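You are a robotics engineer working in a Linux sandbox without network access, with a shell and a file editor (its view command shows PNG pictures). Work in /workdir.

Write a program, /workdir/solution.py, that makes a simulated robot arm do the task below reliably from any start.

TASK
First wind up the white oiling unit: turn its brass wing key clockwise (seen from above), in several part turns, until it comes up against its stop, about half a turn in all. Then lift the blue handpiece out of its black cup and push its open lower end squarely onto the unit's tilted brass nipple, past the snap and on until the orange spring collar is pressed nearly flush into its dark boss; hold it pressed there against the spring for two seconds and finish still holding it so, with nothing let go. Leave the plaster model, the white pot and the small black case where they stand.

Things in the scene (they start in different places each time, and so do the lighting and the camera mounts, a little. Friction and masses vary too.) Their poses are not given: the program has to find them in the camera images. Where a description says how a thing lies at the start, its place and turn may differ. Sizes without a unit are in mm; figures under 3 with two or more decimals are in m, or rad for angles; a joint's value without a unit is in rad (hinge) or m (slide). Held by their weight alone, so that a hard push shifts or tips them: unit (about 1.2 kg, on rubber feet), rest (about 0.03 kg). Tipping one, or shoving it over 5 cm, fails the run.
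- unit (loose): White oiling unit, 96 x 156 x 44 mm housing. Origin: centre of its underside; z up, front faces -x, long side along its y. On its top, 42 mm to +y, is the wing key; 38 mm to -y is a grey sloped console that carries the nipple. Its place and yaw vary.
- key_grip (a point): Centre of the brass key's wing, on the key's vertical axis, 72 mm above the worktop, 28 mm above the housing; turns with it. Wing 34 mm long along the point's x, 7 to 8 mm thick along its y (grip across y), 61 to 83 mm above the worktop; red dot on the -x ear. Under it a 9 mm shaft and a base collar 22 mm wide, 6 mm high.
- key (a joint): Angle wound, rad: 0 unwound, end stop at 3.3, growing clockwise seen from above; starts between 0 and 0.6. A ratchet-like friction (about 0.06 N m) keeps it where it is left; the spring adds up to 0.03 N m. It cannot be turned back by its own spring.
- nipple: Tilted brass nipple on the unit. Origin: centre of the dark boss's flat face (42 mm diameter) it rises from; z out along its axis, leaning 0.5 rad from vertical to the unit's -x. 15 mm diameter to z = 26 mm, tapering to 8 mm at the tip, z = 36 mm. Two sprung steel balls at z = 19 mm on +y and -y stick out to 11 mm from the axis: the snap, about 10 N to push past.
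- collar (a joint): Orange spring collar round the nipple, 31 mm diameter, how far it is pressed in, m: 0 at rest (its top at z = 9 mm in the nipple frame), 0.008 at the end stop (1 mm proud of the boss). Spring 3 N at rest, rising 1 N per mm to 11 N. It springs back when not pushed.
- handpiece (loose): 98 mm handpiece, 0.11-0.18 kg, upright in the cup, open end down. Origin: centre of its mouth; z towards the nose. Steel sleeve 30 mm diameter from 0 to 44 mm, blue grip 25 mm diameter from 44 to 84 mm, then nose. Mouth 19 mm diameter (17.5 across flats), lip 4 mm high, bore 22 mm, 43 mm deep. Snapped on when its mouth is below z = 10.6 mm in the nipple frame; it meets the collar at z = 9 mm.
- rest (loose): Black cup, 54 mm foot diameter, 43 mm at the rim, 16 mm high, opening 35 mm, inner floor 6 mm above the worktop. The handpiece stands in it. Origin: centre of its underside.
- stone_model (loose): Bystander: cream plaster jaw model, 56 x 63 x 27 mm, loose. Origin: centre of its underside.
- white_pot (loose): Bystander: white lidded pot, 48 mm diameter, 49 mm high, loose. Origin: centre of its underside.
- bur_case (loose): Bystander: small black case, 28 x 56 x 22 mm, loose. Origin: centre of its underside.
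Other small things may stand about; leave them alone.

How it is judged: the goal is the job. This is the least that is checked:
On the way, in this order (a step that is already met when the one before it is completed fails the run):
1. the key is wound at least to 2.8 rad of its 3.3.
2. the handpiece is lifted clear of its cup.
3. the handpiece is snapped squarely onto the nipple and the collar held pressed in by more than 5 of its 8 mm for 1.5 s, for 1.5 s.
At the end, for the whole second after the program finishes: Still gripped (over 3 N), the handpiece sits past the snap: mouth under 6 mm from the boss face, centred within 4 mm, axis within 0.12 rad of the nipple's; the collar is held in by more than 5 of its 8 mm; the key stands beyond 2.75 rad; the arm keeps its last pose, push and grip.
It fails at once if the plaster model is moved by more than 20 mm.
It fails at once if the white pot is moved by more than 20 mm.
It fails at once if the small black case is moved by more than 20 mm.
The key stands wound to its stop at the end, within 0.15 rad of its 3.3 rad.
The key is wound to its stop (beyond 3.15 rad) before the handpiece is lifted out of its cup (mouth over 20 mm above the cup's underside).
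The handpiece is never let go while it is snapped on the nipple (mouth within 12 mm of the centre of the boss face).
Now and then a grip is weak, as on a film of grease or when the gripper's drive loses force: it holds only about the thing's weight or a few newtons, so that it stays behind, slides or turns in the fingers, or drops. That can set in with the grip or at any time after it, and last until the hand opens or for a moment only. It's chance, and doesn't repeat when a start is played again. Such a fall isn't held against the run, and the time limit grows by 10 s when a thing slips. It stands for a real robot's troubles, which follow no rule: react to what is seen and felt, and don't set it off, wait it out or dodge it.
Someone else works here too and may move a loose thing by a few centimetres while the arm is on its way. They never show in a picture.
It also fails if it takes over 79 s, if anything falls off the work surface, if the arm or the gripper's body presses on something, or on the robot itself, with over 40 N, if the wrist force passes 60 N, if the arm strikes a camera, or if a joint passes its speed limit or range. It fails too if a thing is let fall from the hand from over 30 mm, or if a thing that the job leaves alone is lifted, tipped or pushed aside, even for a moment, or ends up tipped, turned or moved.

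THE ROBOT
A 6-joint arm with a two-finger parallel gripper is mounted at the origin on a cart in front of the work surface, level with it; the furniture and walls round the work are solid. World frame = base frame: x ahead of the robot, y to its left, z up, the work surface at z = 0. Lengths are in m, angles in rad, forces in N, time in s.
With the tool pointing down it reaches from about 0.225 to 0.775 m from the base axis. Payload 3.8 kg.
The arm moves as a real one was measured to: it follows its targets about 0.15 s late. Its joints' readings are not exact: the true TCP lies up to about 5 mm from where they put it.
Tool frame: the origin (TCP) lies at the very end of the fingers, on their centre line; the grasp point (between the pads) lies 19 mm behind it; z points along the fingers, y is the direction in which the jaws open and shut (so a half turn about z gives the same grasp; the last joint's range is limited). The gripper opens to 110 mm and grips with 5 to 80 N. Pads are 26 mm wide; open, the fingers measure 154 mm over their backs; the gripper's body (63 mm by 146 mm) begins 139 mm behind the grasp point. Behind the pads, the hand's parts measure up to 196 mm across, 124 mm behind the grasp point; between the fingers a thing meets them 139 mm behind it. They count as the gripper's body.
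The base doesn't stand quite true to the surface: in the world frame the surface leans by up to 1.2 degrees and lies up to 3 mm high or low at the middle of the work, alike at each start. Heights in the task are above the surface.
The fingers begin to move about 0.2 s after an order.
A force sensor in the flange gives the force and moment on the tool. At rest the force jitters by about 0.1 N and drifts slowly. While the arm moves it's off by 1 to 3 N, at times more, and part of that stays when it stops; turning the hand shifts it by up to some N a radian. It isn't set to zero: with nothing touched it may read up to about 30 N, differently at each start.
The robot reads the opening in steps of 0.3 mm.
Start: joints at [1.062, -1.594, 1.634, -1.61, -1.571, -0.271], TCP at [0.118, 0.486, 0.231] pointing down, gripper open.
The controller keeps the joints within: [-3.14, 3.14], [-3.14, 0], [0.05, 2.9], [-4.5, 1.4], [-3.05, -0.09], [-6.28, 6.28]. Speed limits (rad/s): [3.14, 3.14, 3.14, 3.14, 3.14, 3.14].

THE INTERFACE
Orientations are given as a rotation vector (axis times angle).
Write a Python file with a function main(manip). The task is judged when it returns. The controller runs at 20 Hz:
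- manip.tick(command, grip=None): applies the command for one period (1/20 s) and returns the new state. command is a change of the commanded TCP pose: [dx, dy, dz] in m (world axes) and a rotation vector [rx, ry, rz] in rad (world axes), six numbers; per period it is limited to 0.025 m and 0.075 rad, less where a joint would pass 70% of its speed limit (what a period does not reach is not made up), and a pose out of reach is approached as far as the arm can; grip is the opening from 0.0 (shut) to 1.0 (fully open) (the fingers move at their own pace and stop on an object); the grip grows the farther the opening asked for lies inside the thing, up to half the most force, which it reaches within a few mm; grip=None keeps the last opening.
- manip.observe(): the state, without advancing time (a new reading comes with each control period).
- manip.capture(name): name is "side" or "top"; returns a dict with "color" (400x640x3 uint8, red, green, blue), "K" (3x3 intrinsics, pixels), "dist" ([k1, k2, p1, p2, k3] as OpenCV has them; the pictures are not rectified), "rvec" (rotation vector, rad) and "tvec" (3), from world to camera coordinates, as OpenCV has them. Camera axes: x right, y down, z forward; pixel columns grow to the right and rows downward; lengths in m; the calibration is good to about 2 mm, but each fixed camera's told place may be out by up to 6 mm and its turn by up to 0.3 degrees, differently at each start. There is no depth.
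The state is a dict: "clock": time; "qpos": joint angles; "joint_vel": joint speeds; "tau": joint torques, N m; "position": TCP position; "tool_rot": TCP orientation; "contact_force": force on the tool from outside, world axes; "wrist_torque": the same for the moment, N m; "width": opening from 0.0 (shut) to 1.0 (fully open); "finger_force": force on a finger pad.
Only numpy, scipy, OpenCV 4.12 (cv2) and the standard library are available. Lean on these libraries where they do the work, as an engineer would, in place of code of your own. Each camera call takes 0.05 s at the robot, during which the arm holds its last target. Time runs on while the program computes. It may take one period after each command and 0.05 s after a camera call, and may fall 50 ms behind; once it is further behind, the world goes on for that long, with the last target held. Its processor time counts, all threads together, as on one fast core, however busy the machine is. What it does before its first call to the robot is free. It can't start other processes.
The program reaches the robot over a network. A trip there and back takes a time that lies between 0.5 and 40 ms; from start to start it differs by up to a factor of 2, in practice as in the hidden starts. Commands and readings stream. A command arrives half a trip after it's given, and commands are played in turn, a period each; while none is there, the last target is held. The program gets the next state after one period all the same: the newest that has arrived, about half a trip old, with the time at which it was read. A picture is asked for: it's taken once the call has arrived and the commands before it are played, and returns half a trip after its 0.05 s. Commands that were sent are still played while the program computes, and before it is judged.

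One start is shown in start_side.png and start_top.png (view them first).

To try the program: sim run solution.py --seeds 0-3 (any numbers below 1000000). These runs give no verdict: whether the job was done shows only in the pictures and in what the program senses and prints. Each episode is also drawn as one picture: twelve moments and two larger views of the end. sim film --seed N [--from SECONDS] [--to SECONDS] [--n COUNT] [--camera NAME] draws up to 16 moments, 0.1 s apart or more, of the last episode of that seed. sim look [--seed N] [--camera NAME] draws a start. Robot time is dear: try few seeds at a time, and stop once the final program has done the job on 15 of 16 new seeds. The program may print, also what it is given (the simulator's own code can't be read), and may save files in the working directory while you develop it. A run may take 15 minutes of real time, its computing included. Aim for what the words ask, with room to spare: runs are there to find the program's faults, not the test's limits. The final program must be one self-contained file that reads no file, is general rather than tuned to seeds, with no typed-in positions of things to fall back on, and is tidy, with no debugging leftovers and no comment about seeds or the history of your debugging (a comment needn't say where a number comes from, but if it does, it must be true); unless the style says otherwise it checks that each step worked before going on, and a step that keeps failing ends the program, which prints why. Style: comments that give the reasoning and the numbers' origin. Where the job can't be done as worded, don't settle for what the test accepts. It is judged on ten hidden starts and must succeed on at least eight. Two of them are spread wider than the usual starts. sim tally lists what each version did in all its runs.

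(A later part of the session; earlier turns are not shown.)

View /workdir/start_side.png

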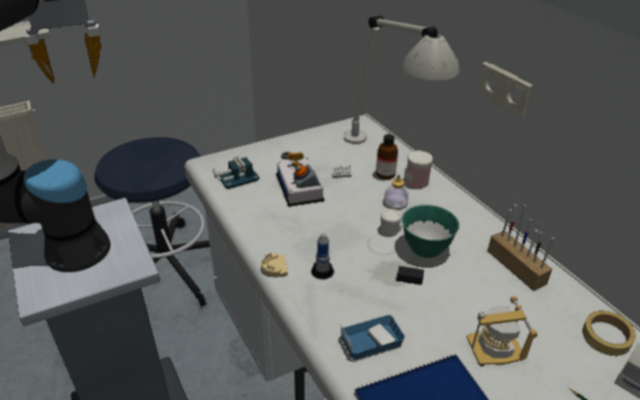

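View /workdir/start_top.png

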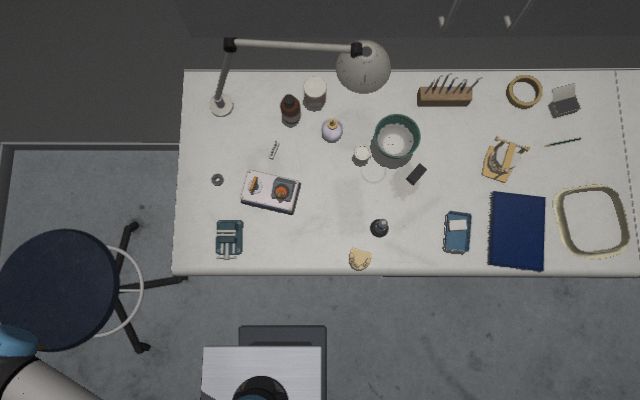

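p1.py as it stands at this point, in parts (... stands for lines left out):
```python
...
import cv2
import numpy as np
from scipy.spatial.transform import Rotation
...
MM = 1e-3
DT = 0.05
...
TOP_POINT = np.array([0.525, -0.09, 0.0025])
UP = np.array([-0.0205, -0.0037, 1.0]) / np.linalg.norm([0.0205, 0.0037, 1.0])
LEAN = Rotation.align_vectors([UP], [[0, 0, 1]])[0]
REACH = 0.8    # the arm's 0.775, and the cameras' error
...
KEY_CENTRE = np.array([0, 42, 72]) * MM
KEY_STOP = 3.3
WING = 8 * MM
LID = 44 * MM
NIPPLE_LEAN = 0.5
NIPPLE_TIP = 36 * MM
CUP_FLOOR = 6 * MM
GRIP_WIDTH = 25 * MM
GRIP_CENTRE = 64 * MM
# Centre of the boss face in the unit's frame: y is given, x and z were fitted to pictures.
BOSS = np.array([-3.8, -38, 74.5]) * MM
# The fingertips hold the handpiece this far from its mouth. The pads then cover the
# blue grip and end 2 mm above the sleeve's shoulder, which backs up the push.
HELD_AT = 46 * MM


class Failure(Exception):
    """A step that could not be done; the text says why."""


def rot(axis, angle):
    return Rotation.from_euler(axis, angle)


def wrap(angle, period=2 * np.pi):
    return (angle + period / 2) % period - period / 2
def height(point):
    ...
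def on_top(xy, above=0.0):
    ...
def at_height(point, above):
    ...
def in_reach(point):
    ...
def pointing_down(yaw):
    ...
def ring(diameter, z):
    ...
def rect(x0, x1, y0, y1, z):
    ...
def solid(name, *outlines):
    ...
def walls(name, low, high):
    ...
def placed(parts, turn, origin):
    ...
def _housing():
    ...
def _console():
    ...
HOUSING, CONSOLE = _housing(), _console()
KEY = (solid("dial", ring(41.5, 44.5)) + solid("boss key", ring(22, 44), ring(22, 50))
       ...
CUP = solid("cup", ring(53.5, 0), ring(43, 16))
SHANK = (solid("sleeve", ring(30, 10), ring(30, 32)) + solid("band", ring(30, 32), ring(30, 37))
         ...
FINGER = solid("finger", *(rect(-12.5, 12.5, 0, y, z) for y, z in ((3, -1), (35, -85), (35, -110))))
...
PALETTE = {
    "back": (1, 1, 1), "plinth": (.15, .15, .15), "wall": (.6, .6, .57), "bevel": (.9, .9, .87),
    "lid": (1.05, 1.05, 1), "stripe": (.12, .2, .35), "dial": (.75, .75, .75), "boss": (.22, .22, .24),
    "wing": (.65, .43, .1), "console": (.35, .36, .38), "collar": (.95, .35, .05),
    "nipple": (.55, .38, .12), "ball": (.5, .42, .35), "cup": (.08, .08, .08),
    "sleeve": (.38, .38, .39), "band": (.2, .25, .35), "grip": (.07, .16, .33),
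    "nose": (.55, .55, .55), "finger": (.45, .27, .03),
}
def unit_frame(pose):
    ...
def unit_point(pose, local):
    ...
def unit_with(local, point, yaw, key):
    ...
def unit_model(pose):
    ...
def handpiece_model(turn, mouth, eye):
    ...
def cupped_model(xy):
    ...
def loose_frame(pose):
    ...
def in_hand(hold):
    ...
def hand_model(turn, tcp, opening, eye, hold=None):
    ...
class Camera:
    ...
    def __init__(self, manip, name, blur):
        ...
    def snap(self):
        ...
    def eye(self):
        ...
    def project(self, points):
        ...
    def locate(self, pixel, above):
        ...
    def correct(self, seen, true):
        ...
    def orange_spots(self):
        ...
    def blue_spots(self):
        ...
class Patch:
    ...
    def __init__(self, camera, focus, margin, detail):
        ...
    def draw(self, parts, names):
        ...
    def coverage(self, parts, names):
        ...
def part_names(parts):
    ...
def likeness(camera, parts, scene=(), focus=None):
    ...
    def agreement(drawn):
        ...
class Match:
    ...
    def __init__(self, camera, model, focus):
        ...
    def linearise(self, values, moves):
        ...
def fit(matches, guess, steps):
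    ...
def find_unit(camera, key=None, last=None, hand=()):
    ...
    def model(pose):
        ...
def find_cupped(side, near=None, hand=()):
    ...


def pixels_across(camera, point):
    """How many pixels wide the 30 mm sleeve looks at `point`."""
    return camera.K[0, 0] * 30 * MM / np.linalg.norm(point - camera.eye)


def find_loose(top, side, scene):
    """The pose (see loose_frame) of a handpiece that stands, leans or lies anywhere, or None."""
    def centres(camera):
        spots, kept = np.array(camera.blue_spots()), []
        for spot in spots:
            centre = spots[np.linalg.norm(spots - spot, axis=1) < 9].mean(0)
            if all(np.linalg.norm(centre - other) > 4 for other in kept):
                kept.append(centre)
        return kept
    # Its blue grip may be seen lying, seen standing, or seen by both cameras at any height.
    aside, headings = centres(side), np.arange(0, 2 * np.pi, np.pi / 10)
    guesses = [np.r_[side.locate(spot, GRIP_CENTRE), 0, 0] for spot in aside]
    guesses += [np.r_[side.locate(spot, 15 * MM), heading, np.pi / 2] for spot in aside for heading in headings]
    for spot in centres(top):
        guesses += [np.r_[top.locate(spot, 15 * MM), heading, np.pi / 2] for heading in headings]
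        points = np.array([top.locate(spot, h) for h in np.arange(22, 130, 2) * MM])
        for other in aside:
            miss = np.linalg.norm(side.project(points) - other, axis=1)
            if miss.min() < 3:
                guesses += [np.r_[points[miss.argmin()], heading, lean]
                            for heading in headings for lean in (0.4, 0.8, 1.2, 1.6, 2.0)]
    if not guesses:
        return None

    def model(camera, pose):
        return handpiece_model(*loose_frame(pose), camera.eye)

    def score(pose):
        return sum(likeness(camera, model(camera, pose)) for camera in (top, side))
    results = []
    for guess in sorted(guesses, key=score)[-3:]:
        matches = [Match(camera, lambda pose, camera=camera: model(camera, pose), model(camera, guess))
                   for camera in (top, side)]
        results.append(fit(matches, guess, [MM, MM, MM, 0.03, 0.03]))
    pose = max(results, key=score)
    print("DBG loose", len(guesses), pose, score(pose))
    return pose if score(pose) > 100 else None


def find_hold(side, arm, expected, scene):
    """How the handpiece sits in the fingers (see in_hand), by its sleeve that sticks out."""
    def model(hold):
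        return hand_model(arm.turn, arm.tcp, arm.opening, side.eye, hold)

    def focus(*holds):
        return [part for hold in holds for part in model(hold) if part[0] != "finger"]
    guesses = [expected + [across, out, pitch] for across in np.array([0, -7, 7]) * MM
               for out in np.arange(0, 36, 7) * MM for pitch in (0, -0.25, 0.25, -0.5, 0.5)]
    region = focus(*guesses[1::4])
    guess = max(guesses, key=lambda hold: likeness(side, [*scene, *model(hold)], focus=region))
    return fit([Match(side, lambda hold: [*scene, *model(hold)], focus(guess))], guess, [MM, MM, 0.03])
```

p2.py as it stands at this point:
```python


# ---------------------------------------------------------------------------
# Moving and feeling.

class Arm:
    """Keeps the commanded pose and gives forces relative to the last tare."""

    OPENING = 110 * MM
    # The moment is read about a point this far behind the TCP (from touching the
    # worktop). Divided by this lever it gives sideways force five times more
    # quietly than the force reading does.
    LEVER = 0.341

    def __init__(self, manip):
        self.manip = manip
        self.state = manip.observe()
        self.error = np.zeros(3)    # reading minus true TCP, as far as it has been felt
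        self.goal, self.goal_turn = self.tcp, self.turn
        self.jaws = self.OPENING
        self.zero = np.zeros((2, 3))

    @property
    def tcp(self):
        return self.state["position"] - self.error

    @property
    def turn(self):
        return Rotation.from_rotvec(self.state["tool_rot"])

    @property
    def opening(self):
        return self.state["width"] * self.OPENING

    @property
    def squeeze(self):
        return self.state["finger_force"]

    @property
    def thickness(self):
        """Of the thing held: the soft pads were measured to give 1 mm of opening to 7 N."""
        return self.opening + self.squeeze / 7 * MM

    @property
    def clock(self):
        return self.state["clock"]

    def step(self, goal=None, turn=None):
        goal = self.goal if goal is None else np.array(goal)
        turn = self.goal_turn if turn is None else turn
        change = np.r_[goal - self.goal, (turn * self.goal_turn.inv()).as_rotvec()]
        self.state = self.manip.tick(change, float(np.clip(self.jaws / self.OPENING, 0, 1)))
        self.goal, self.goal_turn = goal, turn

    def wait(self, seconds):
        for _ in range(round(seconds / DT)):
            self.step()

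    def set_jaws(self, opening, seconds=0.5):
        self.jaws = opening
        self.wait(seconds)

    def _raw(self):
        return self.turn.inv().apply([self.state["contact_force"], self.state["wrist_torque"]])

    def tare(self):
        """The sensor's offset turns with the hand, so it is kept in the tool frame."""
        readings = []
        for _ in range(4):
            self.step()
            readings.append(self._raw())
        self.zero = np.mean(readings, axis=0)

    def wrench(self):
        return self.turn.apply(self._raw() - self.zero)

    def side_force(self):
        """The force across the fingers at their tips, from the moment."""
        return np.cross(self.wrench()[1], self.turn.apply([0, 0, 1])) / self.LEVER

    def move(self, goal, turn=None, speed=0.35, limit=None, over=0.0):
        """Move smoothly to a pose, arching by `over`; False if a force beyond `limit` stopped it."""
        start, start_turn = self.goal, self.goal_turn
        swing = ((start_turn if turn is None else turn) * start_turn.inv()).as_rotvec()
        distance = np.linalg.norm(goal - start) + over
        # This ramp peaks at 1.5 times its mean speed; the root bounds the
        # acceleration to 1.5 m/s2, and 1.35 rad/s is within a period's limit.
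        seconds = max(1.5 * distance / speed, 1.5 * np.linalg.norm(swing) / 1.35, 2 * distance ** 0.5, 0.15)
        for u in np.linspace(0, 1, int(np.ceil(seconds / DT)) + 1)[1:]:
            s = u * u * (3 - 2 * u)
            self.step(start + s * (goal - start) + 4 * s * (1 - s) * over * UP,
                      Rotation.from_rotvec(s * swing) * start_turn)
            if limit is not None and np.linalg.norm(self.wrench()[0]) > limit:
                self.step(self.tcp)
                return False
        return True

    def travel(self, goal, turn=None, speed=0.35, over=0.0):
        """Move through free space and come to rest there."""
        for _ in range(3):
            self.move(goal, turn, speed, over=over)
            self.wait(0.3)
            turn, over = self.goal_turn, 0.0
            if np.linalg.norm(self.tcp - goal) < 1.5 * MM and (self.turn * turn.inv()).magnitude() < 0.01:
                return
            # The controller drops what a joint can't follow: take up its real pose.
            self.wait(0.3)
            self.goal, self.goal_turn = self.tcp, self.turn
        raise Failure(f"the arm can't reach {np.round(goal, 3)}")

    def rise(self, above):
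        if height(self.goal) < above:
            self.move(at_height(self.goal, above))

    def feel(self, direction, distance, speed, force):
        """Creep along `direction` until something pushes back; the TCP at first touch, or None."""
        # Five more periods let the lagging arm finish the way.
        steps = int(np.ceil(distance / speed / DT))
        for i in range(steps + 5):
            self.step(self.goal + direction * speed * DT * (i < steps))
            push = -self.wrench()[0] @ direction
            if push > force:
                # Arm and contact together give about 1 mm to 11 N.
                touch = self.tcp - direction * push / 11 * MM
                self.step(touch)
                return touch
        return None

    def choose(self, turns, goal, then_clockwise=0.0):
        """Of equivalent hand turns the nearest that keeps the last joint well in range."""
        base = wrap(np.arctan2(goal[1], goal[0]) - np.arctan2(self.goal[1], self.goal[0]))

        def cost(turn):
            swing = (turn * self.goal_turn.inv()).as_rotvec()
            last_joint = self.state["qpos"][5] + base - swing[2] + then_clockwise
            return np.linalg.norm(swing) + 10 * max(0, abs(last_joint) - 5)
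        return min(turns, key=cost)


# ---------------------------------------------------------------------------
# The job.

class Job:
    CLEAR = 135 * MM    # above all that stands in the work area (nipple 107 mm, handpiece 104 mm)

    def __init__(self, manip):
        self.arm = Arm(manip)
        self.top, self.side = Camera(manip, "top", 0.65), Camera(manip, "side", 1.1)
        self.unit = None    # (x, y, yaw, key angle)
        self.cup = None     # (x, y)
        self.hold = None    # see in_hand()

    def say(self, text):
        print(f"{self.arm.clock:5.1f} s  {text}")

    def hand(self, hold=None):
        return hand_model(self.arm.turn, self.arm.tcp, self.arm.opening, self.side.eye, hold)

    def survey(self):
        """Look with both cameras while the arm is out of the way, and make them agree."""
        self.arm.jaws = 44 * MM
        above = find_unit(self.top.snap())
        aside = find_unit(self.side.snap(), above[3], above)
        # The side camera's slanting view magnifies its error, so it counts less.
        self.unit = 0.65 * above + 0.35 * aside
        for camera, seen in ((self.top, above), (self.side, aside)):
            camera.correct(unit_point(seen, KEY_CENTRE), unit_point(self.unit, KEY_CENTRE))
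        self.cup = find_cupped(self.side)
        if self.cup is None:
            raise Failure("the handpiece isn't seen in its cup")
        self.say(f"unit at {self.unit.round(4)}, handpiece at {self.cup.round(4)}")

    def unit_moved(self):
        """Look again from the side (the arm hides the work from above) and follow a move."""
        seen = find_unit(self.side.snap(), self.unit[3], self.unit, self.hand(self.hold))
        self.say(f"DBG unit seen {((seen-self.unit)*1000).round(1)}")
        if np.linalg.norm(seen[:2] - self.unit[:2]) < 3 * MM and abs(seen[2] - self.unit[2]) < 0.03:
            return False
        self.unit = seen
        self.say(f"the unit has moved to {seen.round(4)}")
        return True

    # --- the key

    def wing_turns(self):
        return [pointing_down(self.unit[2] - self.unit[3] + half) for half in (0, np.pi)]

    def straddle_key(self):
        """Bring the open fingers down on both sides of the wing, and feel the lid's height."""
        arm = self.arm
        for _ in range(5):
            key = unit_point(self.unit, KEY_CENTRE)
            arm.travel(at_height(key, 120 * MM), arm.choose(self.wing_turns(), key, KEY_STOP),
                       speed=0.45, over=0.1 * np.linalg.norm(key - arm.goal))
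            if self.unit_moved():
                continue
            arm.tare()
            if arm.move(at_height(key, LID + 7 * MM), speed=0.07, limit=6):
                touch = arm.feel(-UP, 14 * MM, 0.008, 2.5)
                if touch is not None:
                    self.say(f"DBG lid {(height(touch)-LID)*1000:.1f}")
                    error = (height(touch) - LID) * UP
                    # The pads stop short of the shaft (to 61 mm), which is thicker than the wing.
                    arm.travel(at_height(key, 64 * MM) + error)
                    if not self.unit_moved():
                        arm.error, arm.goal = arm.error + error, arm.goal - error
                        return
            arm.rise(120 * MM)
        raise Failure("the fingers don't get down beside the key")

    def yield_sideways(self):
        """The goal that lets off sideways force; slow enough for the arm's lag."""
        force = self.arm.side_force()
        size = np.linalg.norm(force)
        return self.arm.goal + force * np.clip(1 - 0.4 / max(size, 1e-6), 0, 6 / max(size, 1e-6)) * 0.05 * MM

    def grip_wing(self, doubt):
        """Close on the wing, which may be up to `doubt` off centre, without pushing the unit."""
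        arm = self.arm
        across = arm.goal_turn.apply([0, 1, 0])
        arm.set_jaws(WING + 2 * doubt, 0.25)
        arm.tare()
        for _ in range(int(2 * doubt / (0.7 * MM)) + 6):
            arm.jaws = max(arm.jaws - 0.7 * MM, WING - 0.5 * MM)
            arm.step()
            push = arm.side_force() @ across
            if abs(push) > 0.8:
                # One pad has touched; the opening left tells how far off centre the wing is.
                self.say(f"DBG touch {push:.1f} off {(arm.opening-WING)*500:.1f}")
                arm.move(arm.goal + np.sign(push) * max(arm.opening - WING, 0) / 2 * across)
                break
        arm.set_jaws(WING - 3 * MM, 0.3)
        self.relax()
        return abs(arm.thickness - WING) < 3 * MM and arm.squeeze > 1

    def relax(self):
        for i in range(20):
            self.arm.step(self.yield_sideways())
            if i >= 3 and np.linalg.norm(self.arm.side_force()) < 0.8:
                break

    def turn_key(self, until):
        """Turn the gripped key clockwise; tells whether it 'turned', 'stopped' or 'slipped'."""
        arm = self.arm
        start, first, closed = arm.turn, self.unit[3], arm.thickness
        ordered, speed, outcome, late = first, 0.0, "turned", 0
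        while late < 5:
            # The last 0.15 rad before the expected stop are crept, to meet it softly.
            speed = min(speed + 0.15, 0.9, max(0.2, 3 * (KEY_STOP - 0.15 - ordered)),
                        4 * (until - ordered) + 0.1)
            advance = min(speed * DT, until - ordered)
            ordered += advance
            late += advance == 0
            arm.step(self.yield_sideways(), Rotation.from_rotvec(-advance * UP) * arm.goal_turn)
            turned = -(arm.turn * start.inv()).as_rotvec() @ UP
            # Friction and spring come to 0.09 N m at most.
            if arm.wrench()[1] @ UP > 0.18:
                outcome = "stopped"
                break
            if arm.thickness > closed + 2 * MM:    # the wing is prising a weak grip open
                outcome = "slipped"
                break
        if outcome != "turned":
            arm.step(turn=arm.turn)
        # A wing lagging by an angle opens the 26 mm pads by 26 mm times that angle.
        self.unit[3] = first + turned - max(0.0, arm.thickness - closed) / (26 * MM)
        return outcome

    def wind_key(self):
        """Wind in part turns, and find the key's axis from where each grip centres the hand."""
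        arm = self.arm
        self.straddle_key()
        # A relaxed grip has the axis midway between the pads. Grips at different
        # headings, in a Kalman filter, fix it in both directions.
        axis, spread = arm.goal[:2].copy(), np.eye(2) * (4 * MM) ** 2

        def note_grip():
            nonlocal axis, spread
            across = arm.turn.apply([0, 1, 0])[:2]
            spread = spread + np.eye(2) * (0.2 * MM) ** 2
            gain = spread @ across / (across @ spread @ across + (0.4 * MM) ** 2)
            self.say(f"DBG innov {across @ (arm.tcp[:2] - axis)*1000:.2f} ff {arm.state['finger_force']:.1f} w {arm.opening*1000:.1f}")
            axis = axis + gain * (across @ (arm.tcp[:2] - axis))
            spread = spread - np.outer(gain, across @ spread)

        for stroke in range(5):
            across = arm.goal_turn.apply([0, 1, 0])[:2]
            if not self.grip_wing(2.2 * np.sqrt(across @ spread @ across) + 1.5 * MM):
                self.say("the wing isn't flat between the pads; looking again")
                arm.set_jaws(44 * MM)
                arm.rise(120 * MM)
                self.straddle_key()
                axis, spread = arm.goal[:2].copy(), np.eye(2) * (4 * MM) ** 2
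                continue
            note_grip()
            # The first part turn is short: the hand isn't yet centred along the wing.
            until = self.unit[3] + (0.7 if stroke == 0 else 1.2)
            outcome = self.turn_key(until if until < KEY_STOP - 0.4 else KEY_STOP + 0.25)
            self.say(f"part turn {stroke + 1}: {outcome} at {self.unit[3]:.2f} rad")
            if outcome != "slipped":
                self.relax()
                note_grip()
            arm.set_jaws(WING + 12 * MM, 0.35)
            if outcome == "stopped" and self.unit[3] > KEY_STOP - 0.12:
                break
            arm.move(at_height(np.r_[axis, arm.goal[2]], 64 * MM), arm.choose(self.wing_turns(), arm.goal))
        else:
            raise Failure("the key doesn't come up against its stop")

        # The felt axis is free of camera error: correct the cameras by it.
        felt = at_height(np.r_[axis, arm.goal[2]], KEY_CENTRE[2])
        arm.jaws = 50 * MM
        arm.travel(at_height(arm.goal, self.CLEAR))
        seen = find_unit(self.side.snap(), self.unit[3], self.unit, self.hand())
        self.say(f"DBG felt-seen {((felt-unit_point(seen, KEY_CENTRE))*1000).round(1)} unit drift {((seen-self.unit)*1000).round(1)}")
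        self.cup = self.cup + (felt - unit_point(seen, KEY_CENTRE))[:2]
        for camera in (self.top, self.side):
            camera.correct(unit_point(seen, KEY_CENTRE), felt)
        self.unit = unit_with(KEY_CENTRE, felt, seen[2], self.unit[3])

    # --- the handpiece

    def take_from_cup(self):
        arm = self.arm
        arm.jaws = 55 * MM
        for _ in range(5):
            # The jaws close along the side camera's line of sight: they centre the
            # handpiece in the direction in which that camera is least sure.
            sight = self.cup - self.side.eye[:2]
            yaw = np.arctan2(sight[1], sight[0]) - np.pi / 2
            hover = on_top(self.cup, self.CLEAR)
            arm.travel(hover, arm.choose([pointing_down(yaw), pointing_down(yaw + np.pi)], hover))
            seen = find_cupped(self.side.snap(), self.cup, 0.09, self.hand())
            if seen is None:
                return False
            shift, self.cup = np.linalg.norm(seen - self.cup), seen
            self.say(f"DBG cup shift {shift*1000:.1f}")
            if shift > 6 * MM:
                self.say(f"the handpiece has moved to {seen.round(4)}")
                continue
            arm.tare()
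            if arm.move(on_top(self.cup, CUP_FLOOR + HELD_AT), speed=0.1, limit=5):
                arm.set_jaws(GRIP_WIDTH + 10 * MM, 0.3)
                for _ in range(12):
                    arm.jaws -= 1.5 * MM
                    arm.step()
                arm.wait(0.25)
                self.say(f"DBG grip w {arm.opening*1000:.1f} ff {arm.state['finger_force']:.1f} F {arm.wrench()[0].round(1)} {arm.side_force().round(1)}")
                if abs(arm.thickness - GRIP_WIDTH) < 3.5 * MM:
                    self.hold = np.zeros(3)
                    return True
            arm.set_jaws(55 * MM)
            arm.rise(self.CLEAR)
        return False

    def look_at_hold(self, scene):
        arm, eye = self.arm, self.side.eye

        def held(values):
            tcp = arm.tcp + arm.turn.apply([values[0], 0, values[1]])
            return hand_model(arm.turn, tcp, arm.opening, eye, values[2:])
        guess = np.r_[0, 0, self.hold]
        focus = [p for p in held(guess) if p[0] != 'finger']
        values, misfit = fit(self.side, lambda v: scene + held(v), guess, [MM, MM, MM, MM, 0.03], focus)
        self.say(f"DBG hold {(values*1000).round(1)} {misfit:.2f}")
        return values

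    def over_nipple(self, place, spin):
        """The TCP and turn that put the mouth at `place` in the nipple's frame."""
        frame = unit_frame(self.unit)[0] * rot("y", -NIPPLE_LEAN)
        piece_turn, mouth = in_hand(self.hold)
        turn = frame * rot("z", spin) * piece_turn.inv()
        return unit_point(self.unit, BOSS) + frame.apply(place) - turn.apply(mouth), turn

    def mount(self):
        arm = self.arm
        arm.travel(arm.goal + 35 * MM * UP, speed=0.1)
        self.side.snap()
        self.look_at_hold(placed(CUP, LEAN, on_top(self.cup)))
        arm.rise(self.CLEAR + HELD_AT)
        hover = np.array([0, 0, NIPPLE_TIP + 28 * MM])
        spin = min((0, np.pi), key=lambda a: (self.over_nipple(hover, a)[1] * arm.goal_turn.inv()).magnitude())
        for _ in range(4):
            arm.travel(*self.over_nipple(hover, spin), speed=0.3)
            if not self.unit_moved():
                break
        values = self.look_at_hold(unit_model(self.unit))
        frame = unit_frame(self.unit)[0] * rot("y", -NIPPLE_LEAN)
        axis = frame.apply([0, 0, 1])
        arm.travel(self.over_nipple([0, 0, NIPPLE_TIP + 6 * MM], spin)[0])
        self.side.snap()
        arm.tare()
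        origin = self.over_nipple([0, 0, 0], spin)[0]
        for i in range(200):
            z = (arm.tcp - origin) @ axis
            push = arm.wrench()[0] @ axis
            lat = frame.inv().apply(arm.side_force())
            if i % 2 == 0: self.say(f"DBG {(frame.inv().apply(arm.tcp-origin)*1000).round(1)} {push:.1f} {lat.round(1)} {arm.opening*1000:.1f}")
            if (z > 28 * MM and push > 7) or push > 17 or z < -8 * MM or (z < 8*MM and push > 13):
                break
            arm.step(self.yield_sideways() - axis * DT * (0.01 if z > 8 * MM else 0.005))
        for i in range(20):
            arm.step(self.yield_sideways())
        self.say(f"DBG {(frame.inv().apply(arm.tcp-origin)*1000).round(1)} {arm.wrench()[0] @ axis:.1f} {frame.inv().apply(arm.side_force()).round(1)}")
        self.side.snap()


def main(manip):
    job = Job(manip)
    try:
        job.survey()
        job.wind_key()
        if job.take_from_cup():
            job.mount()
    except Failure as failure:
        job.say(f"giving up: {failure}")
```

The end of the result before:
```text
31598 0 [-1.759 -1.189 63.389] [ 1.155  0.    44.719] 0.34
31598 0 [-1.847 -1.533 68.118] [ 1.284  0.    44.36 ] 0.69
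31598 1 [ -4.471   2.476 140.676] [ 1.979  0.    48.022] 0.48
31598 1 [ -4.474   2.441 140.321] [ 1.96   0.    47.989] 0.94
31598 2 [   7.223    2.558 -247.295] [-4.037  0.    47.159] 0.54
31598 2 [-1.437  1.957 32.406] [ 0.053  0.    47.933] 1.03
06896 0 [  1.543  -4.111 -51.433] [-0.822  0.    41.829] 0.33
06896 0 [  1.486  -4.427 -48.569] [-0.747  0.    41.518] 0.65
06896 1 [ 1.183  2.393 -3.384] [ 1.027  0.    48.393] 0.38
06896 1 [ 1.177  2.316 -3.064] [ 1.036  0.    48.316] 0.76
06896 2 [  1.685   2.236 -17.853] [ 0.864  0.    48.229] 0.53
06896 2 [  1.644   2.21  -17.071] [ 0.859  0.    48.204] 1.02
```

```bash
cd /workdir; python3 - <<'E'
s=open('p1.py').read()
s=s.replace('''# blue grip and end 2 mm above the sleeve's shoulder, which backs up the push.
HELD_AT = 46 * MM''','''# blue grip and end just above the sleeve's shoulder (44 mm), which backs up the push.
HELD_AT = 44.5 * MM''')
s=s.replace('''def rot(axis''','''class Slip(Exception):
    """The handpiece is no longer held as it was taken; the text says how."""


def rot(axis''')
s=s.replace("def find_loose(top, side, scene):","def find_loose(top, side):")
s=s.replace('''    return fit([Match(side, lambda hold: [*scene, *model(hold)], focus(guess))], guess, [MM, MM, 0.03])
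''','''    hold = fit([Match(side, lambda hold: [*scene, *model(hold)], focus(guess))], guess, [MM, MM, 0.03])
    gain = np.diff([likeness(side, [*scene, *model(h)], focus=region) for h in (expected, hold)])[0]
    print("DBG hold", (hold*1000).round(1), ((in_hand(hold)[1]-in_hand(expected)[1])*1000).round(1), round(gain,1))
    return hold
''')
open('p1.py','w').write(s)

s=open('p2.py').read()
s=s.replace('''    def side_force(self):
        """The force across the fingers at their tips, from the moment."""
        return np.cross(self.wrench()[1], self.turn.apply([0, 0, 1])) / self.LEVER
''','''    def force_at(self, point=(0, 0, 0)):
        """The force that acts at a point of the tool frame; across the lever it is got from the moment."""
        force, moment = self.wrench()
        lever = self.turn.apply(np.add(point, [0, 0, self.LEVER]))
        return (np.cross(moment, lever) + (force @ lever) * lever) / (lever @ lever)

    def give(self, axis, point=(0, 0, 0), slack=0.4):
        """One period's step that lets off the force across `axis`, beyond `slack` newtons.

        1 mm/s per newton stays stable with the arm's lag against the few N/mm of the fingers.
        """
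        force = self.force_at(point)
        force -= (force @ axis) * axis
        size = np.linalg.norm(force)
        return force / max(size, slack) * np.clip(size - slack, 0, 6) * MM * DT
''')
i=s.index("    def yield_sideways(");j=s.index("    def grip_wing(")
s=s[:i]+s[j:]
s=s.replace("push = arm.side_force() @ across","push = arm.force_at() @ across")
s=s.replace('''                self.say(f"DBG touch {push:.1f} off {(arm.opening-WING)*500:.1f}")\n''','')
s=s.replace('''        return abs(arm.thickness - WING) < 3 * MM and arm.squeeze > 1
''','')
s=s.replace('''        for i in range(20):
            self.arm.step(self.yield_sideways())
            if i >= 3 and np.linalg.norm(self.arm.side_force()) < 0.8:
                break
''','''        """Let the gripped key pull the hand to where no sideways force is left."""
        for i in range(20):
            step = self.arm.give(UP)
            self.arm.step(self.arm.goal + step)
            if i >= 3 and np.linalg.norm(step) < 0.02 * MM:
                break
''')
s=s.replace("arm.step(self.yield_sideways(), Rotation","arm.step(arm.goal + arm.give(UP), Rotation")
s=s.replace("advance = min(speed * DT, until - ordered)","advance = max(0.0, min(speed * DT, until - ordered))")
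s=s.replace('''        for stroke in range(5):
            across = arm.goal_turn.apply([0, 1, 0])[:2]
            if not self.grip_wing(2.2 * np.sqrt(across @ spread @ across) + 1.5 * MM):
''','''        for stroke in range(7):
            across = arm.goal_turn.apply([0, 1, 0])[:2]
            self.grip_wing(2.2 * np.sqrt(across @ spread @ across) + 1.5 * MM)
            if not WING - 2 * MM < arm.thickness < WING + 4 * MM:
''')
s=s.replace("def choose(self, turns, goal, then_clockwise=0.0):","def choose(self, turns, goal, then_clockwise=0.0, within=5.0):").replace("abs(last_joint) - 5)","abs(last_joint) - within)").replace("keeps the last joint well in range","keeps the last joint `within` of zero")
s=s.replace('''        self.hold = None    # see in_hand()
''','''        self.hold = None    # how the handpiece sits in the fingers, see in_hand()
        self.home = None    # its turn and mouth where it was last picked up
        self.parked = self.arm.goal    # the start, where the arm hides nothing
''')
s=s[:s.index("    # --- the handpiece")]+'''    # --- picking up the handpiece

    def upright_turns(self, place):
        """Jaws along the side camera's line of sight: they centre where it is least sure."""
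        sight = place - self.side.eye
        return [pointing_down(np.arctan2(sight[1], sight[0]) + half) for half in (-np.pi / 2, np.pi / 2)]

    def grasp(self, tcp, axis, mouth):
        """Go in to `tcp` and grip the handpiece, which has its `mouth` and `axis` there."""
        arm = self.arm
        forward = arm.goal_turn.apply([0, 0, 1])
        lengthwise = forward @ axis < -0.99
        arm.tare()
        if not arm.move(tcp - forward * 3 * MM * lengthwise, speed=0.1, limit=4):
            return False
        # Close slowly, so that the handpiece is eased to the middle, not knocked over.
        for opening in np.arange(arm.jaws, GRIP_WIDTH + 1.5 * MM, -1.5 * MM):
            arm.set_jaws(opening, DT)
        arm.set_jaws(GRIP_WIDTH + 1.5 * MM, 0.15)
        if lengthwise:
            # The nearly shut fingertips find the shoulder, and so the exact depth.
            arm.tare()
            touch = arm.feel(forward, 7 * MM, 0.006, 1.5)
            self.say(f"DBG shoulder {None if touch is None else (touch-tcp)@forward*1000}")
            if touch is None:
                return False
            arm.step(touch - forward * 0.5 * MM)
            mouth, tcp = mouth + arm.goal - tcp, arm.goal
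        # 8 mm inside the handpiece gives the full 40 N.
        arm.set_jaws(GRIP_WIDTH - 8 * MM, 0.55)
        self.say(f"DBG grip w {arm.opening*1000:.1f} ff {arm.state['finger_force']:.1f} F {arm.force_at().round(1)}")
        if abs(arm.thickness - GRIP_WIDTH) > 4 * MM or arm.squeeze < self.FIRM:
            return False
        along, held = arm.goal_turn.inv().apply([axis, mouth + axis * HELD_AT - tcp])
        self.hold = np.array([held[0], held[2], np.arctan2(-along[0], -along[2])])
        self.home = arm.goal_turn * in_hand(self.hold)[0], mouth
        return True

    def let_go(self):
        """Open the fingers and back away from whatever is between them."""
        arm = self.arm
        arm.set_jaws(self.WIDE)
        self.hold = None
        if height(arm.goal) < self.CLEAR:
            arm.move(arm.goal - arm.goal_turn.apply([0, 0, 60 * MM]), speed=0.2)
            arm.rise(self.CLEAR)

    def hover_over_cup(self):
        """Stop above the handpiece, following it if it's moved; False if it isn't in its cup."""
        arm = self.arm
        for _ in range(4):
            hover = on_top(self.cup, 122 * MM)
            arm.travel(hover, arm.choose(self.upright_turns(hover), hover),
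                       over=0.1 * np.linalg.norm(hover - arm.goal))
            seen = find_cupped(self.side.snap(), self.cup, self.hand())
            if seen is None:
                return False
            shift, self.cup = np.linalg.norm(seen - self.cup), seen
            self.say(f"DBG cup shift {shift*1000:.1f}")
            if shift < 5 * MM:
                return True
            self.say(f"the handpiece has moved to {seen.round(3)}")
        raise Failure("the handpiece doesn't stay in one place")

    def take_loose(self):
        """Find a fallen handpiece with both cameras, and grip it as it lies."""
        arm = self.arm
        arm.rise(self.CLEAR + 30 * MM)
        # Turning with the base keeps the last joint where it is.
        jaw_line = arm.goal_turn.apply([0, 1, 0])
        swing = np.arctan2(self.parked[1], self.parked[0]) - np.arctan2(arm.goal[1], arm.goal[0])
        arm.travel(self.parked, pointing_down(np.arctan2(jaw_line[1], jaw_line[0]) + np.pi / 2 + swing), speed=0.55)
        pose = find_loose(self.top.snap(), self.side.snap())
        if pose is None:
            raise Failure("the handpiece isn't seen anywhere within reach")
        turn, mouth = loose_frame(pose)
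        axis = turn.apply([0, 0, 1])
        lean = np.arccos(np.clip(axis @ UP, -1, 1))
        self.say(f"the handpiece is at {pose[:3].round(3)}, leaning {lean:.2f} rad")
        if lean < 0.12:
            axis, lean, turns = UP, 0.0, self.upright_turns(mouth)
        else:
            # The hand leans with it by up to 0.6 rad, which keeps its body 12 cm over the
            # worktop. What is left between the two is made up for at the nipple.
            tilted = LEAN * rot("ZY", [np.arctan2(axis[1], axis[0]), min(lean, 0.6) + np.pi])
            turns = [tilted, tilted * rot("z", np.pi)]
        forward = turns[0].apply([0, 0, 1])
        tcp = pose[:3] + forward * np.interp(lean, [0.75, 1.45], [GRIP_CENTRE - HELD_AT, 6 * MM])
        # The lower corner of a leaning pad is 7 mm below the TCP.
        tcp = at_height(tcp, max(height(tcp), 8.5 * MM))
        before = tcp - forward * 70 * MM
        above = at_height(before, max(height(before), self.CLEAR))
        # A half turn of the hand may be needed on the way to the nipple.
        arm.travel(above, arm.choose(turns, above, within=2.8), speed=0.5)
        arm.travel(before, speed=0.2)
        return self.grasp(tcp, axis, pose[:3] - axis * GRIP_CENTRE)

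    def pick_up(self):
        self.arm.jaws = self.WIDE
        for _ in range(4):
            if self.in_cup:
                self.in_cup = self.hover_over_cup()
            if self.in_cup:
                gripped = self.grasp(on_top(self.cup, CUP_FLOOR + HELD_AT), UP, on_top(self.cup, CUP_FLOOR))
            else:
                gripped = self.take_loose()
            if gripped:
                return
            self.say("no firm grip on the handpiece; trying again")
            self.let_go()
        raise Failure("the handpiece can't be gripped")

    # --- holding on to it

    def hand_for(self, turn, mouth):
        """The TCP and hand turn that give the held handpiece this turn and mouth."""
        piece_turn, offset = in_hand(self.hold)
        hand_turn = turn * piece_turn.inv()
        return mouth - hand_turn.apply(offset), hand_turn

    def mouth(self):
        return self.arm.tcp + self.arm.turn.apply(in_hand(self.hold)[1])

    def empty_handed(self):
        return self.arm.opening < GRIP_WIDTH - 6 * MM and self.arm.squeeze < 1

    def check_grip(self):
        if self.empty_handed():
            raise Slip("the handpiece has left the fingers")
        if self.arm.squeeze < self.FIRM:
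            raise Slip("the grip has gone weak")

    def look_at_hold(self):
        scene = unit_model(self.unit) if np.linalg.norm(self.arm.tcp[:2] - self.cup) > 0.08 else []
        return find_hold(self.side.snap(), self.arm, self.hold, scene or placed(CUP, LEAN, on_top(self.cup)))

    def check_hold(self):
        """Raise Slip if the handpiece is felt or seen to be held otherwise than it was taken."""
        self.check_grip()
        seen = self.look_at_hold()
        turn, mouth = in_hand(self.hold)
        across, _, along = turn.inv().apply(in_hand(seen)[1] - mouth)
        # A sound hold is seen to within about 2 mm across and 4 mm along.
        if abs(across) > 5 * MM or abs(along) > 7 * MM:
            self.hold = seen
            raise Slip("the handpiece has shifted in the fingers")

    def put_back(self):
        """After a slip, set the handpiece down where it came from, so it can be gripped afresh."""
        arm = self.arm
        turn, home = self.home
        if not self.empty_handed() and np.linalg.norm((self.mouth() - home)[:2]) > 0.04:
            tcp, hand_turn = self.hand_for(turn, at_height(home, max(self.CLEAR, height(home) + 30 * MM)))
            arm.move(tcp, hand_turn, over=10 * MM)
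            if not self.empty_handed():
                arm.travel(self.hand_for(turn, home + 30 * MM * UP)[0])
        if self.empty_handed():
            # It may have stayed in the cup, or dropped back; if lost on the way it is elsewhere.
            self.in_cup = self.in_cup and np.linalg.norm(arm.tcp[:2] - self.cup) < 0.04
        else:
            self.hold = self.look_at_hold()
            start = np.clip((self.mouth() - home) @ UP, 2 * MM, 17 * MM)
            for aside in np.array([(0, 0, 0), (3, 0, 0), (-3, 0, 0), (0, 3, 0), (0, -3, 0)]) * MM:
                arm.travel(*self.hand_for(turn, home + turn.apply(aside) + start * UP), speed=0.1)
                arm.tare()
                # A weak grip lets it slide without a push being felt, so the way is bounded.
                arm.feel(-UP, start + 6 * MM, 0.012, 2)
                self.say(f"DBG set down at {(self.mouth() - home) @ UP*1000:.1f}")
                if (self.mouth() - home) @ UP < 7 * MM or not self.in_cup:    # the cup's rim is 10 mm up
                    break
                arm.move(arm.goal + 5 * MM * UP)
        self.let_go()

    # --- pressing it on

    def nipple(self):
        """The nipple's frame."""
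        return unit_frame(self.unit)[0] * rot("y", -NIPPLE_LEAN), unit_point(self.unit, BOSS)

    def over_nipple(self, place):
        """The hand's pose that has the handpiece square to the nipple, its mouth at `place` there."""
        frame, boss = self.nipple()
        # The jaws close along the unit's y: the fingers then keep clear of the key.
        poses = [self.hand_for(frame * rot("z", half), boss + frame.apply(place)) for half in (0, np.pi)]
        if abs(self.hold[2]) > 0.2:
            return min(poses, key=lambda pose: pose[1].apply([0, 0, 1]) @ UP)    # the more upright hand
        turn = self.arm.choose([pose[1] for pose in poses], boss)
        return next(pose for pose in poses if pose[1] is turn)

    def lift(self):
        arm = self.arm
        axis = self.home[0].apply([0, 0, 1])
        arm.travel(arm.goal + 30 * MM * (axis if axis @ UP > 0.8 else UP), speed=0.1)
        self.check_hold()
        self.say("the handpiece is lifted")
        arm.rise(self.CLEAR + HELD_AT)

    def line_up(self):
        """Stop above the nipple's tip, following the unit if it's moved, and check the hold."""
        for _ in range(4):
            self.check_grip()
            self.arm.travel(*self.over_nipple([0, 0, NIPPLE_TIP + 28 * MM]), speed=0.3)
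            self.check_grip()
            if not self.unit_moved():
                return self.check_hold()
        raise Failure("the unit doesn't stay in one place")

    def press_step(self, speed):
        """Advance along the nipple for one period, giving way sideways; returns the push felt."""
        arm, axis = self.arm, self.nipple()[0].apply([0, 0, 1])
        mouth = in_hand(self.hold)[1]
        # With a slanting hold, the noisier force reading enters the sideways force.
        slack = 0.4 + 0.8 * abs(np.sin(self.hold[2]))
        arm.step(arm.goal + arm.give(axis, mouth, slack) - axis * speed * DT)
        return arm.force_at(mouth) @ axis

    def depth(self):
        """The mouth's z in the nipple's frame."""
        frame, boss = self.nipple()
        return frame.inv().apply(self.mouth() - boss)[2]

    def push_on(self):
        """Push from just above the tip; True when the snap, the spring and its stop were all felt."""
        self.arm.tare()
        push, peak, snapped, spring_from = 0.0, 0.0, False, self.depth()
        while True:
            depth = self.depth()
            if push < 2.5:    # the collar's spring starts at 3 N
                spring_from = depth
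            peak = max(peak, push)
            snapped = snapped or (depth < 24 * MM and peak - push > 2.5)
            if snapped and push > self.SEATED and spring_from - depth > 5 * MM:
                return True
            on_tip = depth > NIPPLE_TIP - 8 * MM
            if push > (6 if on_tip else 25) or depth < -10 * MM:
                self.say(f"not going on: {push:.0f} N with the mouth at {depth / MM:.0f} mm")
                return False
            if not snapped and depth > 20 * MM:    # later it can't be taken back by a weak grip
                self.check_grip()
            # Slowest where a hard stop may come: at the tip, and at the spring's end.
            speed = 7 if on_tip else np.clip(1.2 * (12.5 - push), 1.5 if snapped else 4, 11)
            push = self.press_step(speed * MM)

    def back_off(self):
        axis = self.nipple()[0].apply([0, 0, 1])
        self.arm.step(self.arm.tcp)
        self.arm.move(self.arm.goal + axis * max(NIPPLE_TIP + 6 * MM - self.depth(), 4 * MM), speed=0.04)

    def press_on(self):
        """Aim at the nipple; if the rim lands on its tip, look again, then try around it."""
        # The tip finds the mouth within 4.7 mm, so aims 5 mm out leave no gap.
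        aims = [(0, 0), (0, 0)] + [(5 * MM * np.cos(a), 5 * MM * np.sin(a))
                                   for a in np.array([0, 3, 1, 4, 2, 5]) * np.pi / 3]
        for attempt, aim in enumerate(aims):
            if attempt < 2:
                self.line_up()
            self.arm.travel(*self.over_nipple([*aim, NIPPLE_TIP + 5 * MM]), speed=0.1)
            try:
                if self.push_on():
                    return
            except Slip:
                self.back_off()
                self.arm.move(*self.over_nipple([0, 0, NIPPLE_TIP + 28 * MM]))
                raise
            self.back_off()
        raise Failure("the handpiece doesn't go onto the nipple")

    def keep_pressed(self):
        """Hold the collar at its stop for two seconds, with some to spare, never letting go."""
        arm = self.arm
        since = start = arm.clock
        first, push = self.depth(), self.SEATED
        while arm.clock - since < 2.3:
            if self.empty_handed() or arm.clock - start > 12 or first - self.depth() > 15 * MM:
                raise Failure("the handpiece can't be kept pressed on")
            # Keep the push a few newtons above the spring's 11 N. If the handpiece
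            # slides in the fingers the hand follows, and the time starts anew.
            excess = push - np.clip(push, self.SEATED, self.SEATED + 3)
            push = self.press_step(np.clip(-0.3 * excess, -1, 3) * MM)
            if push < 10 or arm.squeeze < 3:
                since = arm.clock
        frame, boss = self.nipple()
        self.say(f"DBG final {(frame.inv().apply(self.mouth()-boss)*1000).round(1)} {frame.inv().apply(arm.force_at(in_hand(self.hold)[1])).round(1)}")
        self.side.snap()
        self.say(f"done: holding it pressed on with {push:.0f} N, gripped with {arm.squeeze:.0f} N")

    def mount_handpiece(self):
        for _ in range(4):
            self.pick_up()
            try:
                self.lift()
                self.press_on()
            except Slip as slip:
                self.say(str(slip))
                self.put_back()
            else:
                return self.keep_pressed()
        raise Failure("the handpiece keeps slipping")


def main(manip):
    job = Job(manip)
    try:
        job.survey()
        job.wind_key()
        job.mount_handpiece()
    except Failure as failure:
        job.say(f"giving up: {failure}")
'''
s=s.replace('''handpiece 104 mm)
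''','''handpiece 104 mm)
    WIDE = 45 * MM      # leaves 10 mm on each side of the blue grip
    FIRM = 20           # half of the finger force that a sound grip on the handpiece shows
    SEATED = 13         # a push that the collar's spring (11 N) can't account for
''')
s=s.replace("        self.cup = None     # (x, y)\n","        self.cup = None     # (x, y)\n        self.in_cup = True  # as far as is known, the handpiece's place is its cup\n")
s=s.replace('''            self.say(f"DBG innov {across @ (arm.tcp[:2] - axis)*1000:.2f} ff {arm.state['finger_force']:.1f} w {arm.opening*1000:.1f}")\n''','''            print(f"DBG {across @ (arm.tcp[:2] - axis)*1000:.1f}/{arm.squeeze:.0f}", end=' ')\n''')
open('p2.py','w').write(s)
E
cat p1.py p2.py rec.py > dev.py; sim run dev.py --seeds 2-5
```

```text
seed 2: ran (40.71 s, 0.49 s of it while the program computed)
  peaks (forces smoothed over 0.04 s; joint_speed as a share of its limit): {'wrist_N': 18.96, 'joint_speed': 0.58}; upsets: ['unit was moved 19 mm at 2.4 s']
  printed:
    DBG cupped 2.451377359420686
      0.0 s  unit at [ 0.5143 -0.0792 -0.0994  0.4025], handpiece at [ 0.4163 -0.3238]
      3.0 s  DBG unit seen [16.8 -7.6 -2.5  0. ]
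      3.0 s  the unit has moved to [ 0.5311 -0.0867 -0.1018  0.4025]
      3.8 s  DBG unit seen [ 0.1 -0.4  2.1  0. ]
      6.7 s  DBG lid 0.5
      7.3 s  DBG unit seen [ 0.3 -0.1  3.   0. ]
    DBG 5.9/17  11.2 s  part turn 1: turned at 1.10 rad
    DBG -0.4/17 DBG 0.0/17  15.4 s  part turn 2: turned at 2.29 rad
    DBG -0.1/18 DBG -0.0/17  20.4 s  part turn 3: stopped at 3.31 rad
    DBG 0.1/21  21.8 s  DBG felt-seen [-2.1 -4.8 -0.1] unit drift [ 0.  -0.6  1.8  0. ]
    DBG cupped 2.454306553020427
     23.6 s  DBG cup shift 1.1
     27.0 s  DBG shoulder 1.6330293397527484
     27.6 s  DBG grip w 22.0 ff 40.0 F [ 0.2  0.2 -1. ]
    DBG hold [-1.7 -5.3 64.3] [ 1.1  0.  -5.3] 10.0
     28.4 s  the handpiece is lifted
     30.6 s  DBG unit seen [ 0.1 -0.2 -0.4  0. ]
    DBG hold [-0.3 -2.8 40.5] [ 1.5  0.  -2.9] -5.0
     39.3 s  DBG final [ 0.5 -0.2  0.8] [ 0.2 -0.1 14. ]
     39.3 s  done: holding it pressed on with 14 N, gripped with 40 N
    log 01541
seed 3: ran (34.41 s, 0.28 s of it while the program computed)
  peaks (forces smoothed over 0.04 s; joint_speed as a share of its limit): {'wrist_N': 4.79, 'joint_speed': 0.7}; upsets: ['unit was moved 25 mm at 2.1 s']
  printed:
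    DBG cupped 2.3088206851195183
      0.0 s  unit at [ 0.5917 -0.0298 -0.2559  0.0539], handpiece at [ 0.5637 -0.3476]
      3.1 s  DBG unit seen [-12.5  20.7  11.9   0. ]
      3.1 s  the unit has moved to [ 0.5792 -0.0091 -0.2441  0.0539]
      3.8 s  DBG unit seen [ -0.3   0.6 -17.6   0. ]
      6.6 s  DBG lid 1.1
      7.2 s  DBG unit seen [ -0.2   0.7 -20.6   0. ]
    DBG -6.5/17  10.9 s  part turn 1: turned at 0.75 rad
    DBG -0.9/17 DBG -0.0/16  15.2 s  part turn 2: turned at 1.95 rad
    DBG -0.0/17 DBG -0.0/16  20.6 s  part turn 3: stopped at 3.32 rad
    DBG 0.0/21  22.0 s  DBG felt-seen [2.9 5.4 0.1] unit drift [ -0.4   0.6 -19.4   0. ]
    DBG cupped 2.651031367658742
     24.2 s  DBG cup shift 2.2
     27.7 s  DBG shoulder 2.135917293523929
     28.3 s  DBG grip w 22.0 ff 40.0 F [ 0.3  0.  -1.2]
    DBG hold [ -13.    23.2 -668.8] [-40.6   0.   13.7] 61.4
     29.1 s  the handpiece has shifted in the fingers
     33.1 s  giving up: the arm can't reach [ 0.567 -0.347  0.108]
    log 28165
seed 4: stopped at 0.30 s: the program stopped with an error, or used up its computing time (0.3 s, 0.16 s of it while the program computed)
  peaks (forces smoothed over 0.04 s; joint_speed as a share of its limit): {'wrist_N': 0.01, 'joint_speed': 0.0}
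  printed:
    Traceback (most recent call last):
      File "/workdir/dev.py", line 1153, in main
        tag='%05d'%(abs(r.L[0]['contact_force'][0])*1e4%1e5);print('log',tag)
                        ~~~^^^
    IndexError: list index out of range
    DBG cupped 0.02893398206649199
      0.0 s  giving up: the handpiece isn't seen in its cup
seed 5: stopped at 46.63 s: the arm or the gripper's body pressed on something with over 40 N (46.63 s, 0.84 s of it while the program computed)
  peaks (forces smoothed over 0.04 s; joint_speed as a share of its limit): {'wrist_N': 49.18, 'joint_speed': 0.7}
  printed:
    DBG cupped 2.2685043737516217
      0.0 s  unit at [ 0.4227 -0.0665  0.0686  0.4193], handpiece at [ 0.3979 -0.3472]
      2.8 s  DBG unit seen [ 0.2  0.2 -5.4  0. ]
      5.8 s  DBG lid -0.0
      6.4 s  DBG unit seen [ 0.1  0.2 -6.8  0. ]
    DBG 0.7/18  10.9 s  part turn 1: turned at 1.11 rad
    DBG -2.5/19 DBG -0.1/18  15.1 s  part turn 2: turned at 2.31 rad
    DBG -0.1/19 DBG 0.0/18  18.2 s  part turn 3: stopped at 2.77 rad
    DBG 0.1/18 DBG 0.0/18  21.1 s  part turn 4: stopped at 2.99 rad
    DBG 0.0/19 DBG 0.0/18  24.6 s  part turn 5: stopped at 3.24 rad
    DBG 0.1/25  26.8 s  DBG felt-seen [ 2.7 -2.2  0. ] unit drift [  0.2   0.3 -11.4   0. ]
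    DBG cupped 2.144591194523763
     28.8 s  DBG cup shift 0.2
     32.0 s  DBG shoulder 1.100077591907867
     32.6 s  DBG grip w 22.0 ff 40.0 F [ 0.  -0.3 -0.8]
    DBG hold [ 4.000e-01  5.600e+00 -4.242e+02] [-17.9   0.    1.7] 32.4
     33.4 s  the handpiece has shifted in the fingers
    DBG hold [  12.1   20.2 -817.9] [-2.5  0.   4.4] 17.6
     37.5 s  DBG set down at -6.4
    DBG cupped -2.1023146688029346
    DBG loose 62 [ 3.86782895e-01 -6.34247197e-01 -2.08079485e-03  2.97882321e+00
      1.55727116e+00] 256.08942
     44.4 s  the handpiece is at [ 0.387 -0.634 -0.002], leaning 1.56 rad
seed 2 drawn, picture: /workdir/pics/film_15_2.png
seed 3 drawn, picture: /workdir/pics/film_15_3.png
seed 5 drawn, picture: /workdir/pics/film_15_5.png
4 run
```

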